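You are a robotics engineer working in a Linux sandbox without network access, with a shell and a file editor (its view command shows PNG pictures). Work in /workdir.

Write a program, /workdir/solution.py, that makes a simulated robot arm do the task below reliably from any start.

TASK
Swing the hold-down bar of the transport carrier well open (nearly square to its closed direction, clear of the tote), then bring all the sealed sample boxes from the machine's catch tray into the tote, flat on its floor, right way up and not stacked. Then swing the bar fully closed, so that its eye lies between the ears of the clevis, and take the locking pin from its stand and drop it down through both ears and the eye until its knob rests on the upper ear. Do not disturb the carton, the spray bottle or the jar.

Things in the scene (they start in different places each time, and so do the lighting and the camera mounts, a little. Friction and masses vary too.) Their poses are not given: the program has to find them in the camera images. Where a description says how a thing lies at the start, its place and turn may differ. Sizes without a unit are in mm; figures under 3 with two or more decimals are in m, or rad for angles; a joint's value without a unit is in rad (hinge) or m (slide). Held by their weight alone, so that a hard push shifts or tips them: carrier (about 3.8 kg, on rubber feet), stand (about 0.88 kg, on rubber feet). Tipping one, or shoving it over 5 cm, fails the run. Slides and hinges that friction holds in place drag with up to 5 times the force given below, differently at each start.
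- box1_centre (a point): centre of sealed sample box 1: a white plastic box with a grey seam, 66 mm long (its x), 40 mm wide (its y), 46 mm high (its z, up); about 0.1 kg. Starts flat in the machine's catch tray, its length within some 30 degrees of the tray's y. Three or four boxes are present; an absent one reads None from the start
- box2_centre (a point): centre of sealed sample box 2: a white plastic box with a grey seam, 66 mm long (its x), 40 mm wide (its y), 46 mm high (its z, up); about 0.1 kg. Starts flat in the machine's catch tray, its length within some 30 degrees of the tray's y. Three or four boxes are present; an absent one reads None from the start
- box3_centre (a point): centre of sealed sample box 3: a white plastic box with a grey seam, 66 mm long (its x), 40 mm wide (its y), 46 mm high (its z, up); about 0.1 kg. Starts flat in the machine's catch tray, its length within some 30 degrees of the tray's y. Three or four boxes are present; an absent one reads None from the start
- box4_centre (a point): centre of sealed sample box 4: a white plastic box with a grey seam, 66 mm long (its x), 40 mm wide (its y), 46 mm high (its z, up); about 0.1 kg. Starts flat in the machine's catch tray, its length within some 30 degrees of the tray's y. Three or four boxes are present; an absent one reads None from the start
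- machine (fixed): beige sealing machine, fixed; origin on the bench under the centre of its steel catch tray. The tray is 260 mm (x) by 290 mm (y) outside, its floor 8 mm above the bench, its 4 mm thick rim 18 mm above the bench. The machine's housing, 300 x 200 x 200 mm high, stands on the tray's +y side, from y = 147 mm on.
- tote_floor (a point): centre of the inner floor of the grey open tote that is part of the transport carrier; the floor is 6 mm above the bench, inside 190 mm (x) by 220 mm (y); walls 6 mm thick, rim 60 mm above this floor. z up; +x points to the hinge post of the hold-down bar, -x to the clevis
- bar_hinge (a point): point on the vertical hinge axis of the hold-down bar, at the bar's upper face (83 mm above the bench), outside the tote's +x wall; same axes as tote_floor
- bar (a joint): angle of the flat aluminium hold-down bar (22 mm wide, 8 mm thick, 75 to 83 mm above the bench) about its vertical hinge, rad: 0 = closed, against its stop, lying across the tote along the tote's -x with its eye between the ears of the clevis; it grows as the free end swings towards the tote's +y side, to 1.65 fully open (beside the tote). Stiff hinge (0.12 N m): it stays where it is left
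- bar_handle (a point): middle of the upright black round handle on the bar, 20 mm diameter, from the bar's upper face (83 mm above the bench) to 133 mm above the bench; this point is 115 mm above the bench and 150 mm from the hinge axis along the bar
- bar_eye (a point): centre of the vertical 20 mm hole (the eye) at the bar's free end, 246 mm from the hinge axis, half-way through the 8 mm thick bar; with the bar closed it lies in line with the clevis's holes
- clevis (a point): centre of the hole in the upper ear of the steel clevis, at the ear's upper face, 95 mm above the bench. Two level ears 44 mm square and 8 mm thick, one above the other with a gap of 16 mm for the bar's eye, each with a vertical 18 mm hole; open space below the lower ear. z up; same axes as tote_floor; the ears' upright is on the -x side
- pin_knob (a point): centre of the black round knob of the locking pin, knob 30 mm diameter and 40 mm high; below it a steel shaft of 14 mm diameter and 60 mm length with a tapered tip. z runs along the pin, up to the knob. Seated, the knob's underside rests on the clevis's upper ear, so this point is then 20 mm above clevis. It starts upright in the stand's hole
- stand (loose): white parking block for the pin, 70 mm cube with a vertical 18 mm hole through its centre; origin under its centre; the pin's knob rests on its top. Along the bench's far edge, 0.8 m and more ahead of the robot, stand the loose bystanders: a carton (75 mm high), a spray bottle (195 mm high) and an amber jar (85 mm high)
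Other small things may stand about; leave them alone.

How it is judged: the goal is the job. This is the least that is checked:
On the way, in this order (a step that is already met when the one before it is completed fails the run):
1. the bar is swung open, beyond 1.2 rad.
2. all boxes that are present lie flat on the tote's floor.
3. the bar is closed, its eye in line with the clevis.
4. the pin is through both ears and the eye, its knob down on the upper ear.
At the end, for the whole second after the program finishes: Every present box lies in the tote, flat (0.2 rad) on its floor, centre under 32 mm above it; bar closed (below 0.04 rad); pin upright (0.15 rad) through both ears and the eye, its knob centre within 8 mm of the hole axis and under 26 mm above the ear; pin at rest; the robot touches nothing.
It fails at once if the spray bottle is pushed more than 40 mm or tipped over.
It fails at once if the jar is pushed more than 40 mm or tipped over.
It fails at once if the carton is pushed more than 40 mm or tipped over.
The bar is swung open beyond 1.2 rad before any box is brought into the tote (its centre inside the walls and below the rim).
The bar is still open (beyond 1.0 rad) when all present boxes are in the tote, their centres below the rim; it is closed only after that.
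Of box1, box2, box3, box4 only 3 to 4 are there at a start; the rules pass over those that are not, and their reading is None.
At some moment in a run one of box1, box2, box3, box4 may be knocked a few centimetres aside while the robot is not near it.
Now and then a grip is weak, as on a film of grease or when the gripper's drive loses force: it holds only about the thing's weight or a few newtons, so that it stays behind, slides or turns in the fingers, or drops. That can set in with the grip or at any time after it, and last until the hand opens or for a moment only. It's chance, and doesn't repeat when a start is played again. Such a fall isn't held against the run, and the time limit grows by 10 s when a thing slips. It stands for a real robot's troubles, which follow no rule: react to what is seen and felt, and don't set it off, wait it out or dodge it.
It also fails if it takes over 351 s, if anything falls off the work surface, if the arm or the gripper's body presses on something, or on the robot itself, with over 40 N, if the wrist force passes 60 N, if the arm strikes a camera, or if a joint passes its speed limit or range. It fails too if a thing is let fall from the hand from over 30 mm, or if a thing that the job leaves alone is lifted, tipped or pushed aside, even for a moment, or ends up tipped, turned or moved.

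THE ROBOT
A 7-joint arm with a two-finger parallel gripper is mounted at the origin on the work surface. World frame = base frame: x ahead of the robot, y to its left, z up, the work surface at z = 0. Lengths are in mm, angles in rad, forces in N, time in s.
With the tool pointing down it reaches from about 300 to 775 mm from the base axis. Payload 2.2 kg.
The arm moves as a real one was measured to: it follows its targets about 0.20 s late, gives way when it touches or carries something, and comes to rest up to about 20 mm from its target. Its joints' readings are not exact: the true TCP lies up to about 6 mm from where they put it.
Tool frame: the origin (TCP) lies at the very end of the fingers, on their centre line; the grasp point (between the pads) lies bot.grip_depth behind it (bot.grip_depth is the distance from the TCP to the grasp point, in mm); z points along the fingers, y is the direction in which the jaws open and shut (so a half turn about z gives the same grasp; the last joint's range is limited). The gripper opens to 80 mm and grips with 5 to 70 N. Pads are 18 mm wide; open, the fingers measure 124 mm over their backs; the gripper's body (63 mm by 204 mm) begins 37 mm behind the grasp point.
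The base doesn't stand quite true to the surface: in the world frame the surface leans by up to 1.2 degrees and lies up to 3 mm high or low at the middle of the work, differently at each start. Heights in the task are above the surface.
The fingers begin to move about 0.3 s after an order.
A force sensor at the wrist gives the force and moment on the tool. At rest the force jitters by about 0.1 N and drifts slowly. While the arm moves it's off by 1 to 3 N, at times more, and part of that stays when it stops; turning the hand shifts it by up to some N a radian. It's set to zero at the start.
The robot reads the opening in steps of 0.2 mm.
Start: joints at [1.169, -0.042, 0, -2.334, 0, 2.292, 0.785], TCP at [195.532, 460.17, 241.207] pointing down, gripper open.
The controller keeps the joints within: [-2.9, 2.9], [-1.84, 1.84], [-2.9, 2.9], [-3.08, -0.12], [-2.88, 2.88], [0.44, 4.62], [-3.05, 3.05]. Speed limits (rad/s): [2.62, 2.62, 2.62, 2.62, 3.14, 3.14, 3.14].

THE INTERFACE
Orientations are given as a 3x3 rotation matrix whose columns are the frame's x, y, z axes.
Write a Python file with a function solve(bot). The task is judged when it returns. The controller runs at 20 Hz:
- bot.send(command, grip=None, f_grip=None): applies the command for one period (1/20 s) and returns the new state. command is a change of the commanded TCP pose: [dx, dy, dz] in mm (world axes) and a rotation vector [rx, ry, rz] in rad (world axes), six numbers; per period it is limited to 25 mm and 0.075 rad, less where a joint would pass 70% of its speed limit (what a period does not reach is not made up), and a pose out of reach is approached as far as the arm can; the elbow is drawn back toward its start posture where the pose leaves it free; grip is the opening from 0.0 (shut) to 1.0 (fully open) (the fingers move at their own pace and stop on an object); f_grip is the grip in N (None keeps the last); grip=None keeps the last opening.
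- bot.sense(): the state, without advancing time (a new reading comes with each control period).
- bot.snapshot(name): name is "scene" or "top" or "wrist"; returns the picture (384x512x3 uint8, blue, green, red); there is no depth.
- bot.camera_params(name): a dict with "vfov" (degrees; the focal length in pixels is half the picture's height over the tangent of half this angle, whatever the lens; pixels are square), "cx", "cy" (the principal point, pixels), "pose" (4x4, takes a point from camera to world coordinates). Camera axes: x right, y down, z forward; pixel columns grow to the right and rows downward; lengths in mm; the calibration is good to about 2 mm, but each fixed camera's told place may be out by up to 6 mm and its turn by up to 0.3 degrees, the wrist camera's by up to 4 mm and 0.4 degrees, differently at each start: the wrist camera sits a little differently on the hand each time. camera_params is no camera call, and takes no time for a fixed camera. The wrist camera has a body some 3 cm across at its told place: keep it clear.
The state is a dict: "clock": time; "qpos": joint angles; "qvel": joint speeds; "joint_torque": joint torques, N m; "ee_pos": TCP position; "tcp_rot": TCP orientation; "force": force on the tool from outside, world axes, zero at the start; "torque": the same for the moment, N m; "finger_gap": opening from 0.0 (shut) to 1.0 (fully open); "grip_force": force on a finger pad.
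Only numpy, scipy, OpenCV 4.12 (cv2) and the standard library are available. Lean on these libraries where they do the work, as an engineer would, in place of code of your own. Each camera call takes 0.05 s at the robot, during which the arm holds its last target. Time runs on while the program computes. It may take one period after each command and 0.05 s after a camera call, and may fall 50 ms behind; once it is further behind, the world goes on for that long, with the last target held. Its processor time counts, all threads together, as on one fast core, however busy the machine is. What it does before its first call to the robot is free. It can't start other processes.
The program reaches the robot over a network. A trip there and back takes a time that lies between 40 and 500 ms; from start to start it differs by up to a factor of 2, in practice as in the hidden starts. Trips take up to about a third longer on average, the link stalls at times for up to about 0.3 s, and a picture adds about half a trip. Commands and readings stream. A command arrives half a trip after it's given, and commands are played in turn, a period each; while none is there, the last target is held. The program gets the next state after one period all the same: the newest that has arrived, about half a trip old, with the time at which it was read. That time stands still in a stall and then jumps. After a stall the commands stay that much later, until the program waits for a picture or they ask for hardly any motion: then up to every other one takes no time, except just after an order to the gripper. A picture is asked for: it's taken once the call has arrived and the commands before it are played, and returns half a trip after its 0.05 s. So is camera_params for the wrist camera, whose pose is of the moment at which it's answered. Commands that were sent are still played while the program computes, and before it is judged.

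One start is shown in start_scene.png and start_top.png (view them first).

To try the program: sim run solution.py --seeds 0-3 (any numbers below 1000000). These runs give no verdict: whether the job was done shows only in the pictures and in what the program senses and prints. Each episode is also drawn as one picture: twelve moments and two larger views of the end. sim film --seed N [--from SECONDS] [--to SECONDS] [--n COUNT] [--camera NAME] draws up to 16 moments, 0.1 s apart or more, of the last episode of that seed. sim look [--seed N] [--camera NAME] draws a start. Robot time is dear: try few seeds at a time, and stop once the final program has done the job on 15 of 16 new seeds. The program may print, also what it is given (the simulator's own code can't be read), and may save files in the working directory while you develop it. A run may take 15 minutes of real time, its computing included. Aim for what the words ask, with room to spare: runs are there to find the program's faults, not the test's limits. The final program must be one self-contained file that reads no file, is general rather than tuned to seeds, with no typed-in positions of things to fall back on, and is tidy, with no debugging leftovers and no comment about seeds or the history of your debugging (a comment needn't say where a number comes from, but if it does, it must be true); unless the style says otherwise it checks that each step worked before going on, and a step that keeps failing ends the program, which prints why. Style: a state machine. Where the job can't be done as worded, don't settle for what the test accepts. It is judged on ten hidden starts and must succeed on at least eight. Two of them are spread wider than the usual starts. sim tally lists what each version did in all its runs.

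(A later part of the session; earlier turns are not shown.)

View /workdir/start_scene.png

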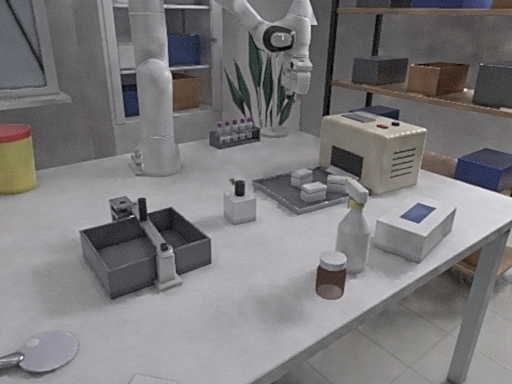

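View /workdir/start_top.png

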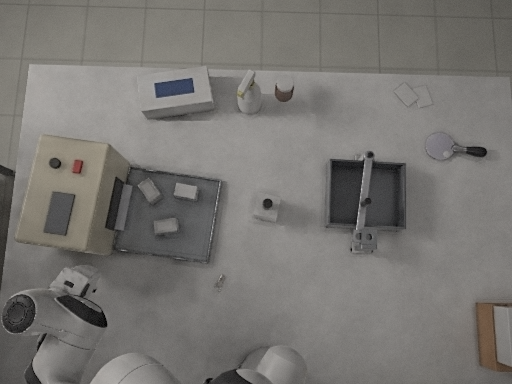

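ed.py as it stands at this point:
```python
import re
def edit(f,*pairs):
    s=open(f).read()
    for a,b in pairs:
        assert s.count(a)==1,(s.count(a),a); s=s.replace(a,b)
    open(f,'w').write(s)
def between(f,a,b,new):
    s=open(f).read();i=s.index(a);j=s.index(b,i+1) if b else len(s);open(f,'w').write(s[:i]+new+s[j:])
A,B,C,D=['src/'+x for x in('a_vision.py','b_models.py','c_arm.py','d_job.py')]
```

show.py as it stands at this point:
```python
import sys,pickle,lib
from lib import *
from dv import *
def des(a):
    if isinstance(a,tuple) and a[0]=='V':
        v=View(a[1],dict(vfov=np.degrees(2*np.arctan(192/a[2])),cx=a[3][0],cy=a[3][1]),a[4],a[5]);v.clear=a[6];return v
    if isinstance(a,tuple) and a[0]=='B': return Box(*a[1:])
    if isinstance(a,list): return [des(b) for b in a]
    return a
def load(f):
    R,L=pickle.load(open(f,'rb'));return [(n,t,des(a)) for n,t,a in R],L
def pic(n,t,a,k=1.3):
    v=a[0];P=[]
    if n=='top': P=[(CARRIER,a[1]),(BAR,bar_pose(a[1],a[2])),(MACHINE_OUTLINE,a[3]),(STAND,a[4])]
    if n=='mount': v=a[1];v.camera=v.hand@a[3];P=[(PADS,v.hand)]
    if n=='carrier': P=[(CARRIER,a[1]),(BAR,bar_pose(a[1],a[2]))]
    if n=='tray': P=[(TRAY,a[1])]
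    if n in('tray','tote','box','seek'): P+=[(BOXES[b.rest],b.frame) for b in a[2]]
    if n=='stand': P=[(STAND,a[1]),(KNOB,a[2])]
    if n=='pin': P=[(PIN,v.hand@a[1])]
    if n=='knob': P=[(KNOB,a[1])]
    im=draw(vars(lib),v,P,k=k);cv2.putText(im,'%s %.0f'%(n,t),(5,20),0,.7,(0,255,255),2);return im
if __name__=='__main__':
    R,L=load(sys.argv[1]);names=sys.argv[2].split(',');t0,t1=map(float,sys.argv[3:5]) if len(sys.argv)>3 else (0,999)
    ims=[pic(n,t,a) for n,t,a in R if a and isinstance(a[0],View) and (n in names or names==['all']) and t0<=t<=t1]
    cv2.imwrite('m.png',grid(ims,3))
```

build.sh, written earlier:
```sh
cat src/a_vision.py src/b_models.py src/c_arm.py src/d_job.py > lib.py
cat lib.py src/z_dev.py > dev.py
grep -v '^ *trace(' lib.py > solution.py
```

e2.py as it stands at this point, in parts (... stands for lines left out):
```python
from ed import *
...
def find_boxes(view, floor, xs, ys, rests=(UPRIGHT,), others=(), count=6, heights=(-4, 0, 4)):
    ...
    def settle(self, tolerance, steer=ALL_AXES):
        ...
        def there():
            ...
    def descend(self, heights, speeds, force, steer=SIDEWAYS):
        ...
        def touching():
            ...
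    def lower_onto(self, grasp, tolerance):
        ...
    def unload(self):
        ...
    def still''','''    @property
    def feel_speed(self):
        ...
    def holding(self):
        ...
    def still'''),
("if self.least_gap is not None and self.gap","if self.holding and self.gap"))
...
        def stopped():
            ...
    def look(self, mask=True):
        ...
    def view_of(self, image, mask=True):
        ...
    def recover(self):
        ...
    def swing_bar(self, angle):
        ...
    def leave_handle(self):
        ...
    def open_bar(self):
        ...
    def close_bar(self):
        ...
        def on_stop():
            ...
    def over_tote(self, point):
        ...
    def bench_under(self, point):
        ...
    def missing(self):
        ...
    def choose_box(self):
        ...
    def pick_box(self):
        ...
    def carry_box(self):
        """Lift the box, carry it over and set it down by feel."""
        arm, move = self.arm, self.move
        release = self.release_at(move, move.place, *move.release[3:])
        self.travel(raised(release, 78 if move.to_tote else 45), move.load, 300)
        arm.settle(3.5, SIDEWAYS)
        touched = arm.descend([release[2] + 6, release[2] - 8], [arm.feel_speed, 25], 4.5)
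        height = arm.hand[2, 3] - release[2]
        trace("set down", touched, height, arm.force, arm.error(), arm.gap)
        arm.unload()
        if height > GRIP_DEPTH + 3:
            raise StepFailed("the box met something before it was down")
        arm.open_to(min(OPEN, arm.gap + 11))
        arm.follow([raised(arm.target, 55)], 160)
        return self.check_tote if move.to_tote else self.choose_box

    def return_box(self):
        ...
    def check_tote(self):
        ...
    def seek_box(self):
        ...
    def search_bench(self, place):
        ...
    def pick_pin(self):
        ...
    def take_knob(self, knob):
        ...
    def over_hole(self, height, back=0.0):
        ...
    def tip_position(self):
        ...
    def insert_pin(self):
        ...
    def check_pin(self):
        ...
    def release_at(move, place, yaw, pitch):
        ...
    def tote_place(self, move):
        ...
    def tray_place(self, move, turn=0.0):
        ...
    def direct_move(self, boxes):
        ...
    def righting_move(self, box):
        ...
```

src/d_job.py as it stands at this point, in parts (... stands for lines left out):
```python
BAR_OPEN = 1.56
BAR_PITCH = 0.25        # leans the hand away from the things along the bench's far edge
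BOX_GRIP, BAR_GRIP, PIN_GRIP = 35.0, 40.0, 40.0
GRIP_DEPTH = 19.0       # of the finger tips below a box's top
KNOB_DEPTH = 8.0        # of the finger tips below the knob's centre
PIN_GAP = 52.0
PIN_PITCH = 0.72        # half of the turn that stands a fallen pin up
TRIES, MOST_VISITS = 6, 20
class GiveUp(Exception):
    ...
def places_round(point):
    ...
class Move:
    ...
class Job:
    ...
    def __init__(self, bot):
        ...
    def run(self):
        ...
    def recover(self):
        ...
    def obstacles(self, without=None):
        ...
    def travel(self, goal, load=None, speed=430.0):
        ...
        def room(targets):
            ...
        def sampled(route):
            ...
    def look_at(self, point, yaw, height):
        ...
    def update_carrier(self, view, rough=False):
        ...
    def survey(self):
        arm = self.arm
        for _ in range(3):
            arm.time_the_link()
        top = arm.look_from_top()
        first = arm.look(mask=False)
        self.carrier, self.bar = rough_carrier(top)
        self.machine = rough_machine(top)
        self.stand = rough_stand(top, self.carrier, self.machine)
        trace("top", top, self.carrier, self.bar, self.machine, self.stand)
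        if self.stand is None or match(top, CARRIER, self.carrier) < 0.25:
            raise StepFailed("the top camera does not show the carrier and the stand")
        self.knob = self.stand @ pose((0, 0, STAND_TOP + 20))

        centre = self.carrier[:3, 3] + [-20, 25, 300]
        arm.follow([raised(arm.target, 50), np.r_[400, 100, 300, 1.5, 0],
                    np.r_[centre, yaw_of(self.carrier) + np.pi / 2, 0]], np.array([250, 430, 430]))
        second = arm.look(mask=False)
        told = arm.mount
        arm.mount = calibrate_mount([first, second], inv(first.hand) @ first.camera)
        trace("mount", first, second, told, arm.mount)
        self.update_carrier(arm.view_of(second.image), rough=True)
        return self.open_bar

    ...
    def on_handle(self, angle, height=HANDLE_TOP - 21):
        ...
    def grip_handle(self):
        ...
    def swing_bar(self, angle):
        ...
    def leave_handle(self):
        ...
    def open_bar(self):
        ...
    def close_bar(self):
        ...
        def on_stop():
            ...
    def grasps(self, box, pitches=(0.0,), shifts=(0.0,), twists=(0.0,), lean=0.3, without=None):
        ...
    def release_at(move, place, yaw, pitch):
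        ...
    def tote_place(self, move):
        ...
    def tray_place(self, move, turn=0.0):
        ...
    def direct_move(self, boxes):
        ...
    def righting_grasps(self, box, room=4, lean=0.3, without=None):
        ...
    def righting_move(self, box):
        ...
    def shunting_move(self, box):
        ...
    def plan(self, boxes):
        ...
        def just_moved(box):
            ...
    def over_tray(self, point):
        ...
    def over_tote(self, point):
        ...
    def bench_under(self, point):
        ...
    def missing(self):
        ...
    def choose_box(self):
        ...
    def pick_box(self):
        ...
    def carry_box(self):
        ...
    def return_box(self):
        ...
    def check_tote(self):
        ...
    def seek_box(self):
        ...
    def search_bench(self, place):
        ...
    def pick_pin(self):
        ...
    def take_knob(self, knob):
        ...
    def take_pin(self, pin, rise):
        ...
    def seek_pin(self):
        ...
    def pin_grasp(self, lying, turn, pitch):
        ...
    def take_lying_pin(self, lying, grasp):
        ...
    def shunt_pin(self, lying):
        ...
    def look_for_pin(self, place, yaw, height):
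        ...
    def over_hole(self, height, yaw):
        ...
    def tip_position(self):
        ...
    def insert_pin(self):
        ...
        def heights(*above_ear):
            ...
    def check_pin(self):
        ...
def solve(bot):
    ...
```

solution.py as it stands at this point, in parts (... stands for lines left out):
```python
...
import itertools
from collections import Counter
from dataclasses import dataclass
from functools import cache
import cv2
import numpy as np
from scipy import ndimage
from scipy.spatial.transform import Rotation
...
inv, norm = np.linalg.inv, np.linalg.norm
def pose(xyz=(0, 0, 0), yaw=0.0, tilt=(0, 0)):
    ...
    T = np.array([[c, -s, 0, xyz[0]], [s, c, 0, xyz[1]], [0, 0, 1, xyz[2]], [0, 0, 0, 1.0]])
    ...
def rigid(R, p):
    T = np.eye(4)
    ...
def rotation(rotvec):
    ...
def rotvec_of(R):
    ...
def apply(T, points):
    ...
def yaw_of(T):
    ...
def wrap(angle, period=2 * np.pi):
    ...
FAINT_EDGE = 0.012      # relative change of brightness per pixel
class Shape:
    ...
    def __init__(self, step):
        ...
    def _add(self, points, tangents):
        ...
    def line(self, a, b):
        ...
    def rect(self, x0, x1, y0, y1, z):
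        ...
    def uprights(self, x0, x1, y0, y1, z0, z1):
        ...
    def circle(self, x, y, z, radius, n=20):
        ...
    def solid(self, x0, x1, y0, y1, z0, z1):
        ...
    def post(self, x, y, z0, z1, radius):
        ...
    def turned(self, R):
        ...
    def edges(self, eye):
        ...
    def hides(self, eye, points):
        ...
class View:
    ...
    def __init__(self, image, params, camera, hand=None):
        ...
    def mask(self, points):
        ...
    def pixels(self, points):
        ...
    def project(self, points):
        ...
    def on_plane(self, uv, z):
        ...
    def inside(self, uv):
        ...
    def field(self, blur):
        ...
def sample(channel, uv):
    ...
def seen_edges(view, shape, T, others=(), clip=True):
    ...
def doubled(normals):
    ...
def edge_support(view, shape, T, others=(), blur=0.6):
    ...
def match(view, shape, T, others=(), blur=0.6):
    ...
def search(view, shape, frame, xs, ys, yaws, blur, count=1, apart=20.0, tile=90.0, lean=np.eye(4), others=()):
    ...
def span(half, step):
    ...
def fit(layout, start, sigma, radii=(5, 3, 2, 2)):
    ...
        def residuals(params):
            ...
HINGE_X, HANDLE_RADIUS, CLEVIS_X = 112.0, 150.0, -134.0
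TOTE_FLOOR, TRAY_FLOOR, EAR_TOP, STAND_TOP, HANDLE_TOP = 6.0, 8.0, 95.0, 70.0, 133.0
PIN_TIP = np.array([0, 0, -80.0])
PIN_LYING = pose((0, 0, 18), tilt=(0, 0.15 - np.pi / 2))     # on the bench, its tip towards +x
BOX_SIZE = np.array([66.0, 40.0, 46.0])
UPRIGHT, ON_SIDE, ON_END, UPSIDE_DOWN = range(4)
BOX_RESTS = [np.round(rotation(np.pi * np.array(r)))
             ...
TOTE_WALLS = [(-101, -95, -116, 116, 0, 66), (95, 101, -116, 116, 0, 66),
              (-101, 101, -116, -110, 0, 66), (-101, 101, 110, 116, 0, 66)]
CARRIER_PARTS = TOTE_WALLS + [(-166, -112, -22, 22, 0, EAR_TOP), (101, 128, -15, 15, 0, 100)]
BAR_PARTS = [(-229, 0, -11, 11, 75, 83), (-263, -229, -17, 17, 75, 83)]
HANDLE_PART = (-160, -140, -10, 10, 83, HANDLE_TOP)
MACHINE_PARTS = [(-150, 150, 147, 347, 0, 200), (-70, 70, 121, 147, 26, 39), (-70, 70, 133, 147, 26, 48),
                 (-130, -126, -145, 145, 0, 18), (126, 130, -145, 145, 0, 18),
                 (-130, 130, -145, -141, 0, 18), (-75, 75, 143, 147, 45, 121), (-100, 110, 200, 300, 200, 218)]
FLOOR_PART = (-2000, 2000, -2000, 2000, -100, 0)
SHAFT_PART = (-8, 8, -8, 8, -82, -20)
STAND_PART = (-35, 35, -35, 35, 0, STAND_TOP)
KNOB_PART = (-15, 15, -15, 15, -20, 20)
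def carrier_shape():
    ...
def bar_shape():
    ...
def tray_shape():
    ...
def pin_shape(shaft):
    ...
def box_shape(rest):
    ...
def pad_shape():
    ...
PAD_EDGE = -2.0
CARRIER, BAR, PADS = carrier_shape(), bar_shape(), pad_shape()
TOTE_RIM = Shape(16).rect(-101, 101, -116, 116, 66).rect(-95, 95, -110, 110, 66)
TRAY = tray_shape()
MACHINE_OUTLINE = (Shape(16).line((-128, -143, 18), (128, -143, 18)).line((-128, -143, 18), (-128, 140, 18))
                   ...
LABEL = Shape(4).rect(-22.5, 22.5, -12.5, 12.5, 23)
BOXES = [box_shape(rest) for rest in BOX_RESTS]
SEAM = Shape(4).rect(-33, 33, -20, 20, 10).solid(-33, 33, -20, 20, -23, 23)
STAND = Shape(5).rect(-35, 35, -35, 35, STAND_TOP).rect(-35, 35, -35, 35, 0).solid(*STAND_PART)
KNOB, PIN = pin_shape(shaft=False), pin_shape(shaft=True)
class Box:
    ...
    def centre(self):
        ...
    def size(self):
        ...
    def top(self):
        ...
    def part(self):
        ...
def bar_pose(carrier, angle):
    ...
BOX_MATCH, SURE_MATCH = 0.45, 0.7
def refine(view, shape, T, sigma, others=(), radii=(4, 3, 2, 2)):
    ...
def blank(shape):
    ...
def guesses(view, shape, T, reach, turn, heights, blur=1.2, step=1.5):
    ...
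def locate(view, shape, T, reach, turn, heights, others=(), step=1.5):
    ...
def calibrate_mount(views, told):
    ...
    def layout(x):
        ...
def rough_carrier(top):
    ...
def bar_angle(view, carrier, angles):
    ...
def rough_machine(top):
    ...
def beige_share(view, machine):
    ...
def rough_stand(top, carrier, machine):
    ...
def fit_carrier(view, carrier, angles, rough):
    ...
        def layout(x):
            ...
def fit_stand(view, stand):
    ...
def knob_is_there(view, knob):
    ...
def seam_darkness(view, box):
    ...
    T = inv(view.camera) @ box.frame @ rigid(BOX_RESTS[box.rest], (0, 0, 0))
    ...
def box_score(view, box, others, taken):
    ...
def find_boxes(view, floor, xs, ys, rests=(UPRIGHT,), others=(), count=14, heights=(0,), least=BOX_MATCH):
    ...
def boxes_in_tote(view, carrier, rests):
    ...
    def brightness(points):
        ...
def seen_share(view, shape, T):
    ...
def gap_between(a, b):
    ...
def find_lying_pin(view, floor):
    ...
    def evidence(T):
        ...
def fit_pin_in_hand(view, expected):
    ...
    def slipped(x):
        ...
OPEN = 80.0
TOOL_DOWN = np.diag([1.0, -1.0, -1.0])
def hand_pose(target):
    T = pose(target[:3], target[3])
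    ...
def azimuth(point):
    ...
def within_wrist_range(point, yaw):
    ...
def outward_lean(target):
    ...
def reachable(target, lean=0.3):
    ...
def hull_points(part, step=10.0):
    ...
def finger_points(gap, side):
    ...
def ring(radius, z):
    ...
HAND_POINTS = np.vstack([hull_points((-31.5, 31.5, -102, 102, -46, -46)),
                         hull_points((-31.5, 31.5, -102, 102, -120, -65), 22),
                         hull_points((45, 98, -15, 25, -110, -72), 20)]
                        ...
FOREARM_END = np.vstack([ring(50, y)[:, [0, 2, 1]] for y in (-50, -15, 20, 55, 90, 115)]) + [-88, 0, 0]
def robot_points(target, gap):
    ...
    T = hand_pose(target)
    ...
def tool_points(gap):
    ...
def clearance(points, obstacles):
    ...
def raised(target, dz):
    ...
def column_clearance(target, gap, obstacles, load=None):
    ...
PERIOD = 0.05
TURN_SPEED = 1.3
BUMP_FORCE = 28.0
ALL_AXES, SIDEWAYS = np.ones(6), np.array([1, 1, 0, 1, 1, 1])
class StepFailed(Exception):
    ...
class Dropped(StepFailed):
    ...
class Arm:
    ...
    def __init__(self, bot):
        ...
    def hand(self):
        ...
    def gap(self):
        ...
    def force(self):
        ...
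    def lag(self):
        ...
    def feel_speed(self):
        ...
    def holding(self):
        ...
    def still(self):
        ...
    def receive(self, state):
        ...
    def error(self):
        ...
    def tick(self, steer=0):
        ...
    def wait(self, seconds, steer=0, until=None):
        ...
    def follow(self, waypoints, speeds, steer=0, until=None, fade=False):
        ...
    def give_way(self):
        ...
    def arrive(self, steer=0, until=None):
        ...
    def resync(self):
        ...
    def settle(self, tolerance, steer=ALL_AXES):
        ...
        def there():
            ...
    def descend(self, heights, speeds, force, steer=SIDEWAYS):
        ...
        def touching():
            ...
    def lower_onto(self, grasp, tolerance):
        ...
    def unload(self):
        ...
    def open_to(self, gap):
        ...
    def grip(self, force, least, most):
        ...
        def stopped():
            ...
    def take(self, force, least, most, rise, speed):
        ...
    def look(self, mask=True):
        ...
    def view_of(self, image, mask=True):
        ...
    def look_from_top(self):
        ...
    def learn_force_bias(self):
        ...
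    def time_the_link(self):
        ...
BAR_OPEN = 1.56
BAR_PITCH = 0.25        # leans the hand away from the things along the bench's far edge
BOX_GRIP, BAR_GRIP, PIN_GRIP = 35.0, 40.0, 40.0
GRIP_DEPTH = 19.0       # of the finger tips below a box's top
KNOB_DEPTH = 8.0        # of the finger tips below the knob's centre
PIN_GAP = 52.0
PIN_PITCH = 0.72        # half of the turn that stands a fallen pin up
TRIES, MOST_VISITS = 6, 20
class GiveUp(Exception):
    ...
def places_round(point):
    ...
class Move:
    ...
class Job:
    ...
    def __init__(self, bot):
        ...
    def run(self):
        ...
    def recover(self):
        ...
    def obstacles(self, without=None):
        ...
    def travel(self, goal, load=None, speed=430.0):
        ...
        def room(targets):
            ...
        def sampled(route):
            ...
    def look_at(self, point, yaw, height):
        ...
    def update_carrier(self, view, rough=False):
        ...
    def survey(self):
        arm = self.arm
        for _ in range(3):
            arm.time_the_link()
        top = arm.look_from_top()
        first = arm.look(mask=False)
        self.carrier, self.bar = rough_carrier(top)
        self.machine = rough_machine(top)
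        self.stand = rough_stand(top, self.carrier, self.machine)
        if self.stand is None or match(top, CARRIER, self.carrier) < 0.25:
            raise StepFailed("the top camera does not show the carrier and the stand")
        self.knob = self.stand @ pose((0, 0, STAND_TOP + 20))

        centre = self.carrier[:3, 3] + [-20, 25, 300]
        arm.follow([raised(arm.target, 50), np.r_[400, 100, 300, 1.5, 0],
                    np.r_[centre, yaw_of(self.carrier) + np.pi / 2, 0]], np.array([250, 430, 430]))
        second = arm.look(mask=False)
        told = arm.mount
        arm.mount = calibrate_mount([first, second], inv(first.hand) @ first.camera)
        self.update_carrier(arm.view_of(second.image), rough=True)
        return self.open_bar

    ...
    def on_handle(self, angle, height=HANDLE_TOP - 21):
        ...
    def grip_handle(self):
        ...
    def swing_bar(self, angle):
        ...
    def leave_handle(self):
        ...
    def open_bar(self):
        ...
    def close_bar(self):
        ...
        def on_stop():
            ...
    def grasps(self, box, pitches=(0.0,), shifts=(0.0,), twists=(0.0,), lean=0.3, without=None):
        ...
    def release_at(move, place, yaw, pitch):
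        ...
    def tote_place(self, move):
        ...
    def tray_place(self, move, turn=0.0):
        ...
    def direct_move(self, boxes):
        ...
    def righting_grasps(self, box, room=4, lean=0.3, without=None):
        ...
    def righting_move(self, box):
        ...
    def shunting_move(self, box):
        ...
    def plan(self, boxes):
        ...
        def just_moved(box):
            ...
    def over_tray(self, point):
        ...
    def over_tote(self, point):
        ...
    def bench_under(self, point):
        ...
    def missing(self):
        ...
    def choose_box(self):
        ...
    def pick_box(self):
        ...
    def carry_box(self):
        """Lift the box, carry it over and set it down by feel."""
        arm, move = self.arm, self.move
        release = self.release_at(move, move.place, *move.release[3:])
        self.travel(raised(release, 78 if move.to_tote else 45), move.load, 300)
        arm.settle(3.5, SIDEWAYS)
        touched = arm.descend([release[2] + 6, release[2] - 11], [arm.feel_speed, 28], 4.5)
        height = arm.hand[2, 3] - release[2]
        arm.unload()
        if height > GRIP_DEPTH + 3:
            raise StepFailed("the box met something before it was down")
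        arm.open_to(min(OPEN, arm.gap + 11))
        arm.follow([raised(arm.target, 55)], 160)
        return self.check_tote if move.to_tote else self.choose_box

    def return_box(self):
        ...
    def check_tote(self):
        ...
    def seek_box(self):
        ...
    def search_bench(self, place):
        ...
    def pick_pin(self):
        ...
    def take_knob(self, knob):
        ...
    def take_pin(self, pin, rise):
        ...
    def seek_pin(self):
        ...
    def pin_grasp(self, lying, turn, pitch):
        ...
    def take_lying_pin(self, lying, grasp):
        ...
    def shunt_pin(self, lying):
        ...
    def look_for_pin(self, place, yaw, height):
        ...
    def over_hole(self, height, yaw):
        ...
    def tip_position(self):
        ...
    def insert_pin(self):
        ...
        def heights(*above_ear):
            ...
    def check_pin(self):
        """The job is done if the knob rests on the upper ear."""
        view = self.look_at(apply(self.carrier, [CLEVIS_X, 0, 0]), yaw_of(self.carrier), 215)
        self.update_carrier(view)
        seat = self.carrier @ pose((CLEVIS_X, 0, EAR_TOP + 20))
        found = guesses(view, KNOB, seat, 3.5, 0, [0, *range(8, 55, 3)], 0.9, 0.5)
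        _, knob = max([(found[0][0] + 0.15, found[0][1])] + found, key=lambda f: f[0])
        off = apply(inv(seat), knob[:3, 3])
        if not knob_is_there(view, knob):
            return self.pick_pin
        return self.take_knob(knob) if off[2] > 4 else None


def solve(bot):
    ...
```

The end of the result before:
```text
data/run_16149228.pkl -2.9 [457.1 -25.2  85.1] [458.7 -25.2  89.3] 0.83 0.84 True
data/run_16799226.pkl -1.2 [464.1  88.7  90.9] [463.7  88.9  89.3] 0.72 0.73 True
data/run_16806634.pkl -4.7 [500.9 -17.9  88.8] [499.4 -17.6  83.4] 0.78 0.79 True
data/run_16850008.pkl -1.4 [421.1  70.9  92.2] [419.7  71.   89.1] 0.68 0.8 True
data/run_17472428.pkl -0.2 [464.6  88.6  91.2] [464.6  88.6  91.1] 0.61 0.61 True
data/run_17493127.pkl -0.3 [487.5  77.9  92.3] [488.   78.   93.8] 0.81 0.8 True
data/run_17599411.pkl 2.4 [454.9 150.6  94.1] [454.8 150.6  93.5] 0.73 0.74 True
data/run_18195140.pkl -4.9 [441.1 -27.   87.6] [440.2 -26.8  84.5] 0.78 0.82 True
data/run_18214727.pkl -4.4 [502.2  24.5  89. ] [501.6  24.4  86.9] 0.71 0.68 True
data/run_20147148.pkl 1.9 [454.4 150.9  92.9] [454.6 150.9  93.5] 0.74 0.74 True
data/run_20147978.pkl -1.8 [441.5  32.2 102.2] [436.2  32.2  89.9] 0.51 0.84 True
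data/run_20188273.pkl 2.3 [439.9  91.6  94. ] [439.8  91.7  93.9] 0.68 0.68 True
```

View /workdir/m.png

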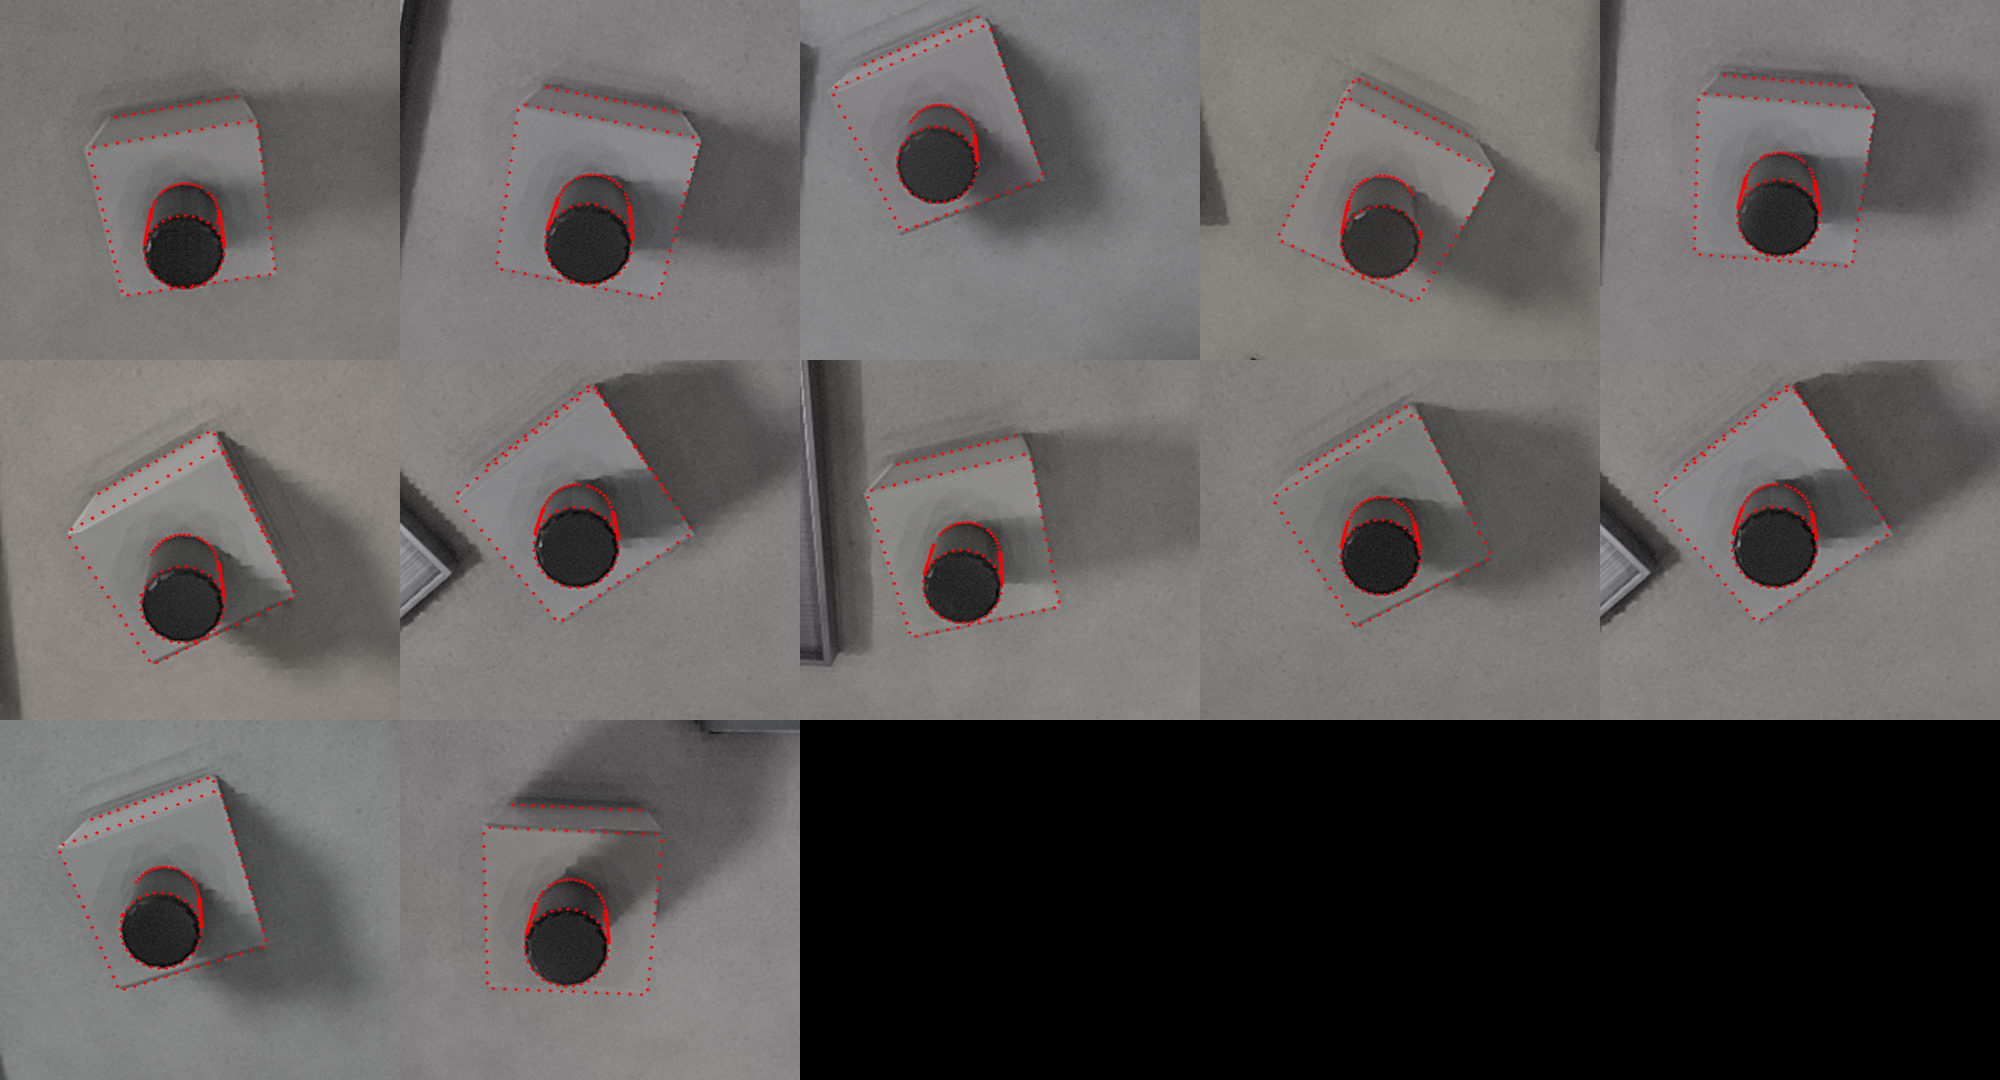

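```bash
cd /workdir && cat > e17.py <<'E'
from ed import *
edit(D,("        touched = arm.descend([release[2] + 6","        arm.descend([release[2] + 6"),('trace("set down", touched, height','trace("set down", height'),
("        told = arm.mount\n",""),('        trace("mount", first, second, told, arm.mount)\n',''),
('''        off = apply(inv(seat), knob[:3, 3])
        trace("knob", view, knob, off, match(view, KNOB, knob))''','''        proud = apply(inv(seat), knob[:3, 3])[2]
        trace("knob", view, knob, proud, match(view, KNOB, knob))'''),("if off[2] > 4 else None","if proud > 4 else None"))
E
python e17.py; sh build.sh; python - <<'E'
import ast,re
s=open('solution.py').read();t=ast.parse(s)
names=set()
for n in ast.walk(t):
    if isinstance(n,(ast.FunctionDef,ast.ClassDef)): names.add(n.name)
    if isinstance(n,ast.Name) and isinstance(n.ctx,ast.Store): names.add(n.id)
    if isinstance(n,ast.Attribute) and isinstance(n.ctx,ast.Store): names.add(n.attr)
print([n for n in names if len(re.findall(r'\b'+n+r'\b',s))<2])
for f in ast.walk(t):
    if isinstance(f,ast.FunctionDef):
        st={n.id for n in ast.walk(f) if isinstance(n,ast.Name) and isinstance(n.ctx,ast.Store)}|{a.arg for a in f.args.args}
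        ld={n.id for n in ast.walk(f) if isinstance(n,ast.Name) and isinstance(n.ctx,ast.Load)}
        if st-ld-{'_','self'}: print(f.name,st-ld)
print([(i+1,len(l)) for i,l in enumerate(s.split('\n')) if len(l)>118],'trace' in s,len(s.split('\n')))
E
cat lib.py src/x_pin.py src/z_dev.py > devp.py; sim run devp.py --seeds 12 > out.txt; grep -v ' carrier \| s  [cp]' out.txt | cut -c1-220
```

```text
[]
[(651, 119), (655, 119), (1322, 120)] False 1664
seed 12: ran (168.49 s, 19.12 s of it while the program computed)
  peaks (forces smoothed over 0.04 s; joint_speed as a share of its limit): {'wrist_N': 19.32, 'joint_speed': 0.65}
  printed:
       0.1 s  survey
          .2.1 top [ 506.4 -302.9    2.4] y-0.127 | 0.540 | [529.7 342.1   6. ] y-0.126 | [545.3 115.1   0. ] y-0.300
       7.4 s  _skip
          .24.5 stand [555.1 110.2   4.3] y-0.314 | [551.5 110.3  94.3] y-0.314 | 0.513 | True
      32.1 s  insert_pin
              insert_pin failed: TEST
      39.6 s  recover
          .42.8 knob [ 376.1 -288.8  119.8] y-0.107 | 0.000 | 0.206
          .45.7 stand [565.6  90.5   5.5] y0.217 | [563.7  87.6  95.5] y0.217 | 0.059 | False
      45.7 s  seek_pin
          .47.7 lying [ 345.2 -121.9   10.1] y0.345
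          .50.6 lying [ 339.1 -122.7    2.1] y0.395
              the grip is weak: gripping again
      67.1 s  seek_pin
          .69.9 lying [545.6 319.3  14. ] y2.470
          .72.9 lying [545.2 318.8  10. ] y2.520
              seek_pin failed: the fingers met something on the way down
      80.8 s  recover
      82.1 s  seek_pin
          .87.0 lying [544.7 314.   18. ] y2.380
          .90.0 lying [542.  321.9  10. ] y2.520
              seek_pin failed: the fingers met something on the way down
      98.3 s  recover
      99.7 s  seek_pin
          .104.8 lying [544.7 320.   14. ] y2.500
          .107.5 lying [544.9 318.6  10. ] y2.520
              seek_pin failed: the fingers met something on the way down
     115.4 s  recover
     116.8 s  seek_pin
          .121.8 lying [549.3 318.8  10. ] y2.520
          .124.8 lying [548.4 320.8  10. ] y2.565
              seek_pin failed: the fingers met something on the way down
     132.8 s  recover
     134.2 s  seek_pin
          .139.2 lying [548.2 324.8  10. ] y2.545
          .142.0 lying [548.9 323.   10. ] y2.565
              seek_pin failed: the fingers met something on the way down
     149.8 s  recover
     151.2 s  seek_pin
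          .156.2 lying [552.6 322.   18. ] y2.520
          .159.0 lying [549.7 323.3  10. ] y2.565
              seek_pin failed: the fingers met something on the way down
    Giving up: seek_pin failed 6 times.
    saved data/run_20496941.pkl trips [0.22499999999999998, 0.20839999999999997, 0.21660000000000001]
seed 12 drawn, picture: /workdir/pics/film_18_12.png
1 run
```

```bash
cd /workdir && python - <<'E'
from show import *
R,L=load('data/run_20496941.pkl');ims=[]
for n,t,a in R:
    if n=='lying' and t<91: ims.append(draw(vars(lib),a[0],[(PIN,a[1]@PIN_LYING)],k=1.3))
    if n=='stand' and t<40: ims.append(draw(vars(lib),a[0],[(STAND,a[1]),(KNOB,a[2])],k=1.3))
    if n=='top': ims.append(pic(n,t,a))
cv2.imwrite('m.png',grid(ims,3))
np.set_printoptions(precision=2,suppress=True,linewidth=200)
for r in L[(L[:,0]>76.5)&(L[:,0]<80.5)][::6]: print(r[0],r[1:6],r[12:15],r[15:18])
E
```

View /workdir/m.png

```text
76.5083 [532.44 321.06 116.61   1.68   0.42] [524.35 317.54 129.2 ] [0.25 0.01 0.4 ]
76.8 [534.24 321.14 106.88   1.85   0.48] [525.18 315.88 119.01] [-0.77 -0.07  0.51]
77.1 [536.04 321.22  97.14   2.02   0.54] [526.62 315.15 109.36] [-0.88 -0.03  1.07]
77.4083 [537.84 321.3   87.4    2.18   0.6 ] [528.15 315.21  99.93] [-0.9   0.57  0.69]
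77.7083 [539.63 321.38  77.67   2.35   0.66] [529.27 317.49  91.73] [-0.07 -0.17  0.03]
78.0 [541.25 321.45  68.91   2.5    0.71] [530.25 319.57  83.87] [-0.67 -0.21  0.48]
78.3 [541.48 321.46  67.7    2.52   0.72] [532.55 318.52  76.03] [-0.36 -0.19  0.08]
78.6083 [541.48 321.46  67.7    2.52   0.72] [537.16 320.36  68.2 ] [-1.06 -0.39 -0.23]
78.9 [541.48 321.46  67.7    2.52   0.72] [538.76 320.99  67.4 ] [-0.87 -0.32  0.45]
79.2083 [541.48 321.46  67.26   2.52   0.72] [539.42 319.85  66.03] [-0.54 -0.1  -0.08]
79.5 [541.48 321.46  54.2    2.52   0.72] [540.08 319.29  65.55] [-0.64 -0.43  0.35]
79.8 [541.48 321.46  36.2    2.52   0.72] [540.03 319.05  61.32] [-0.84 -0.69  0.65]
80.1 [540.54 320.59  58.18   2.52   0.72] [540.74 320.98  58.14] [-1.67 -1.37 11.98]
80.4083 [540.54 320.59  58.18   2.52   0.72] [542.68 325.63  58.36] [-1.58 -0.06  9.16]
```

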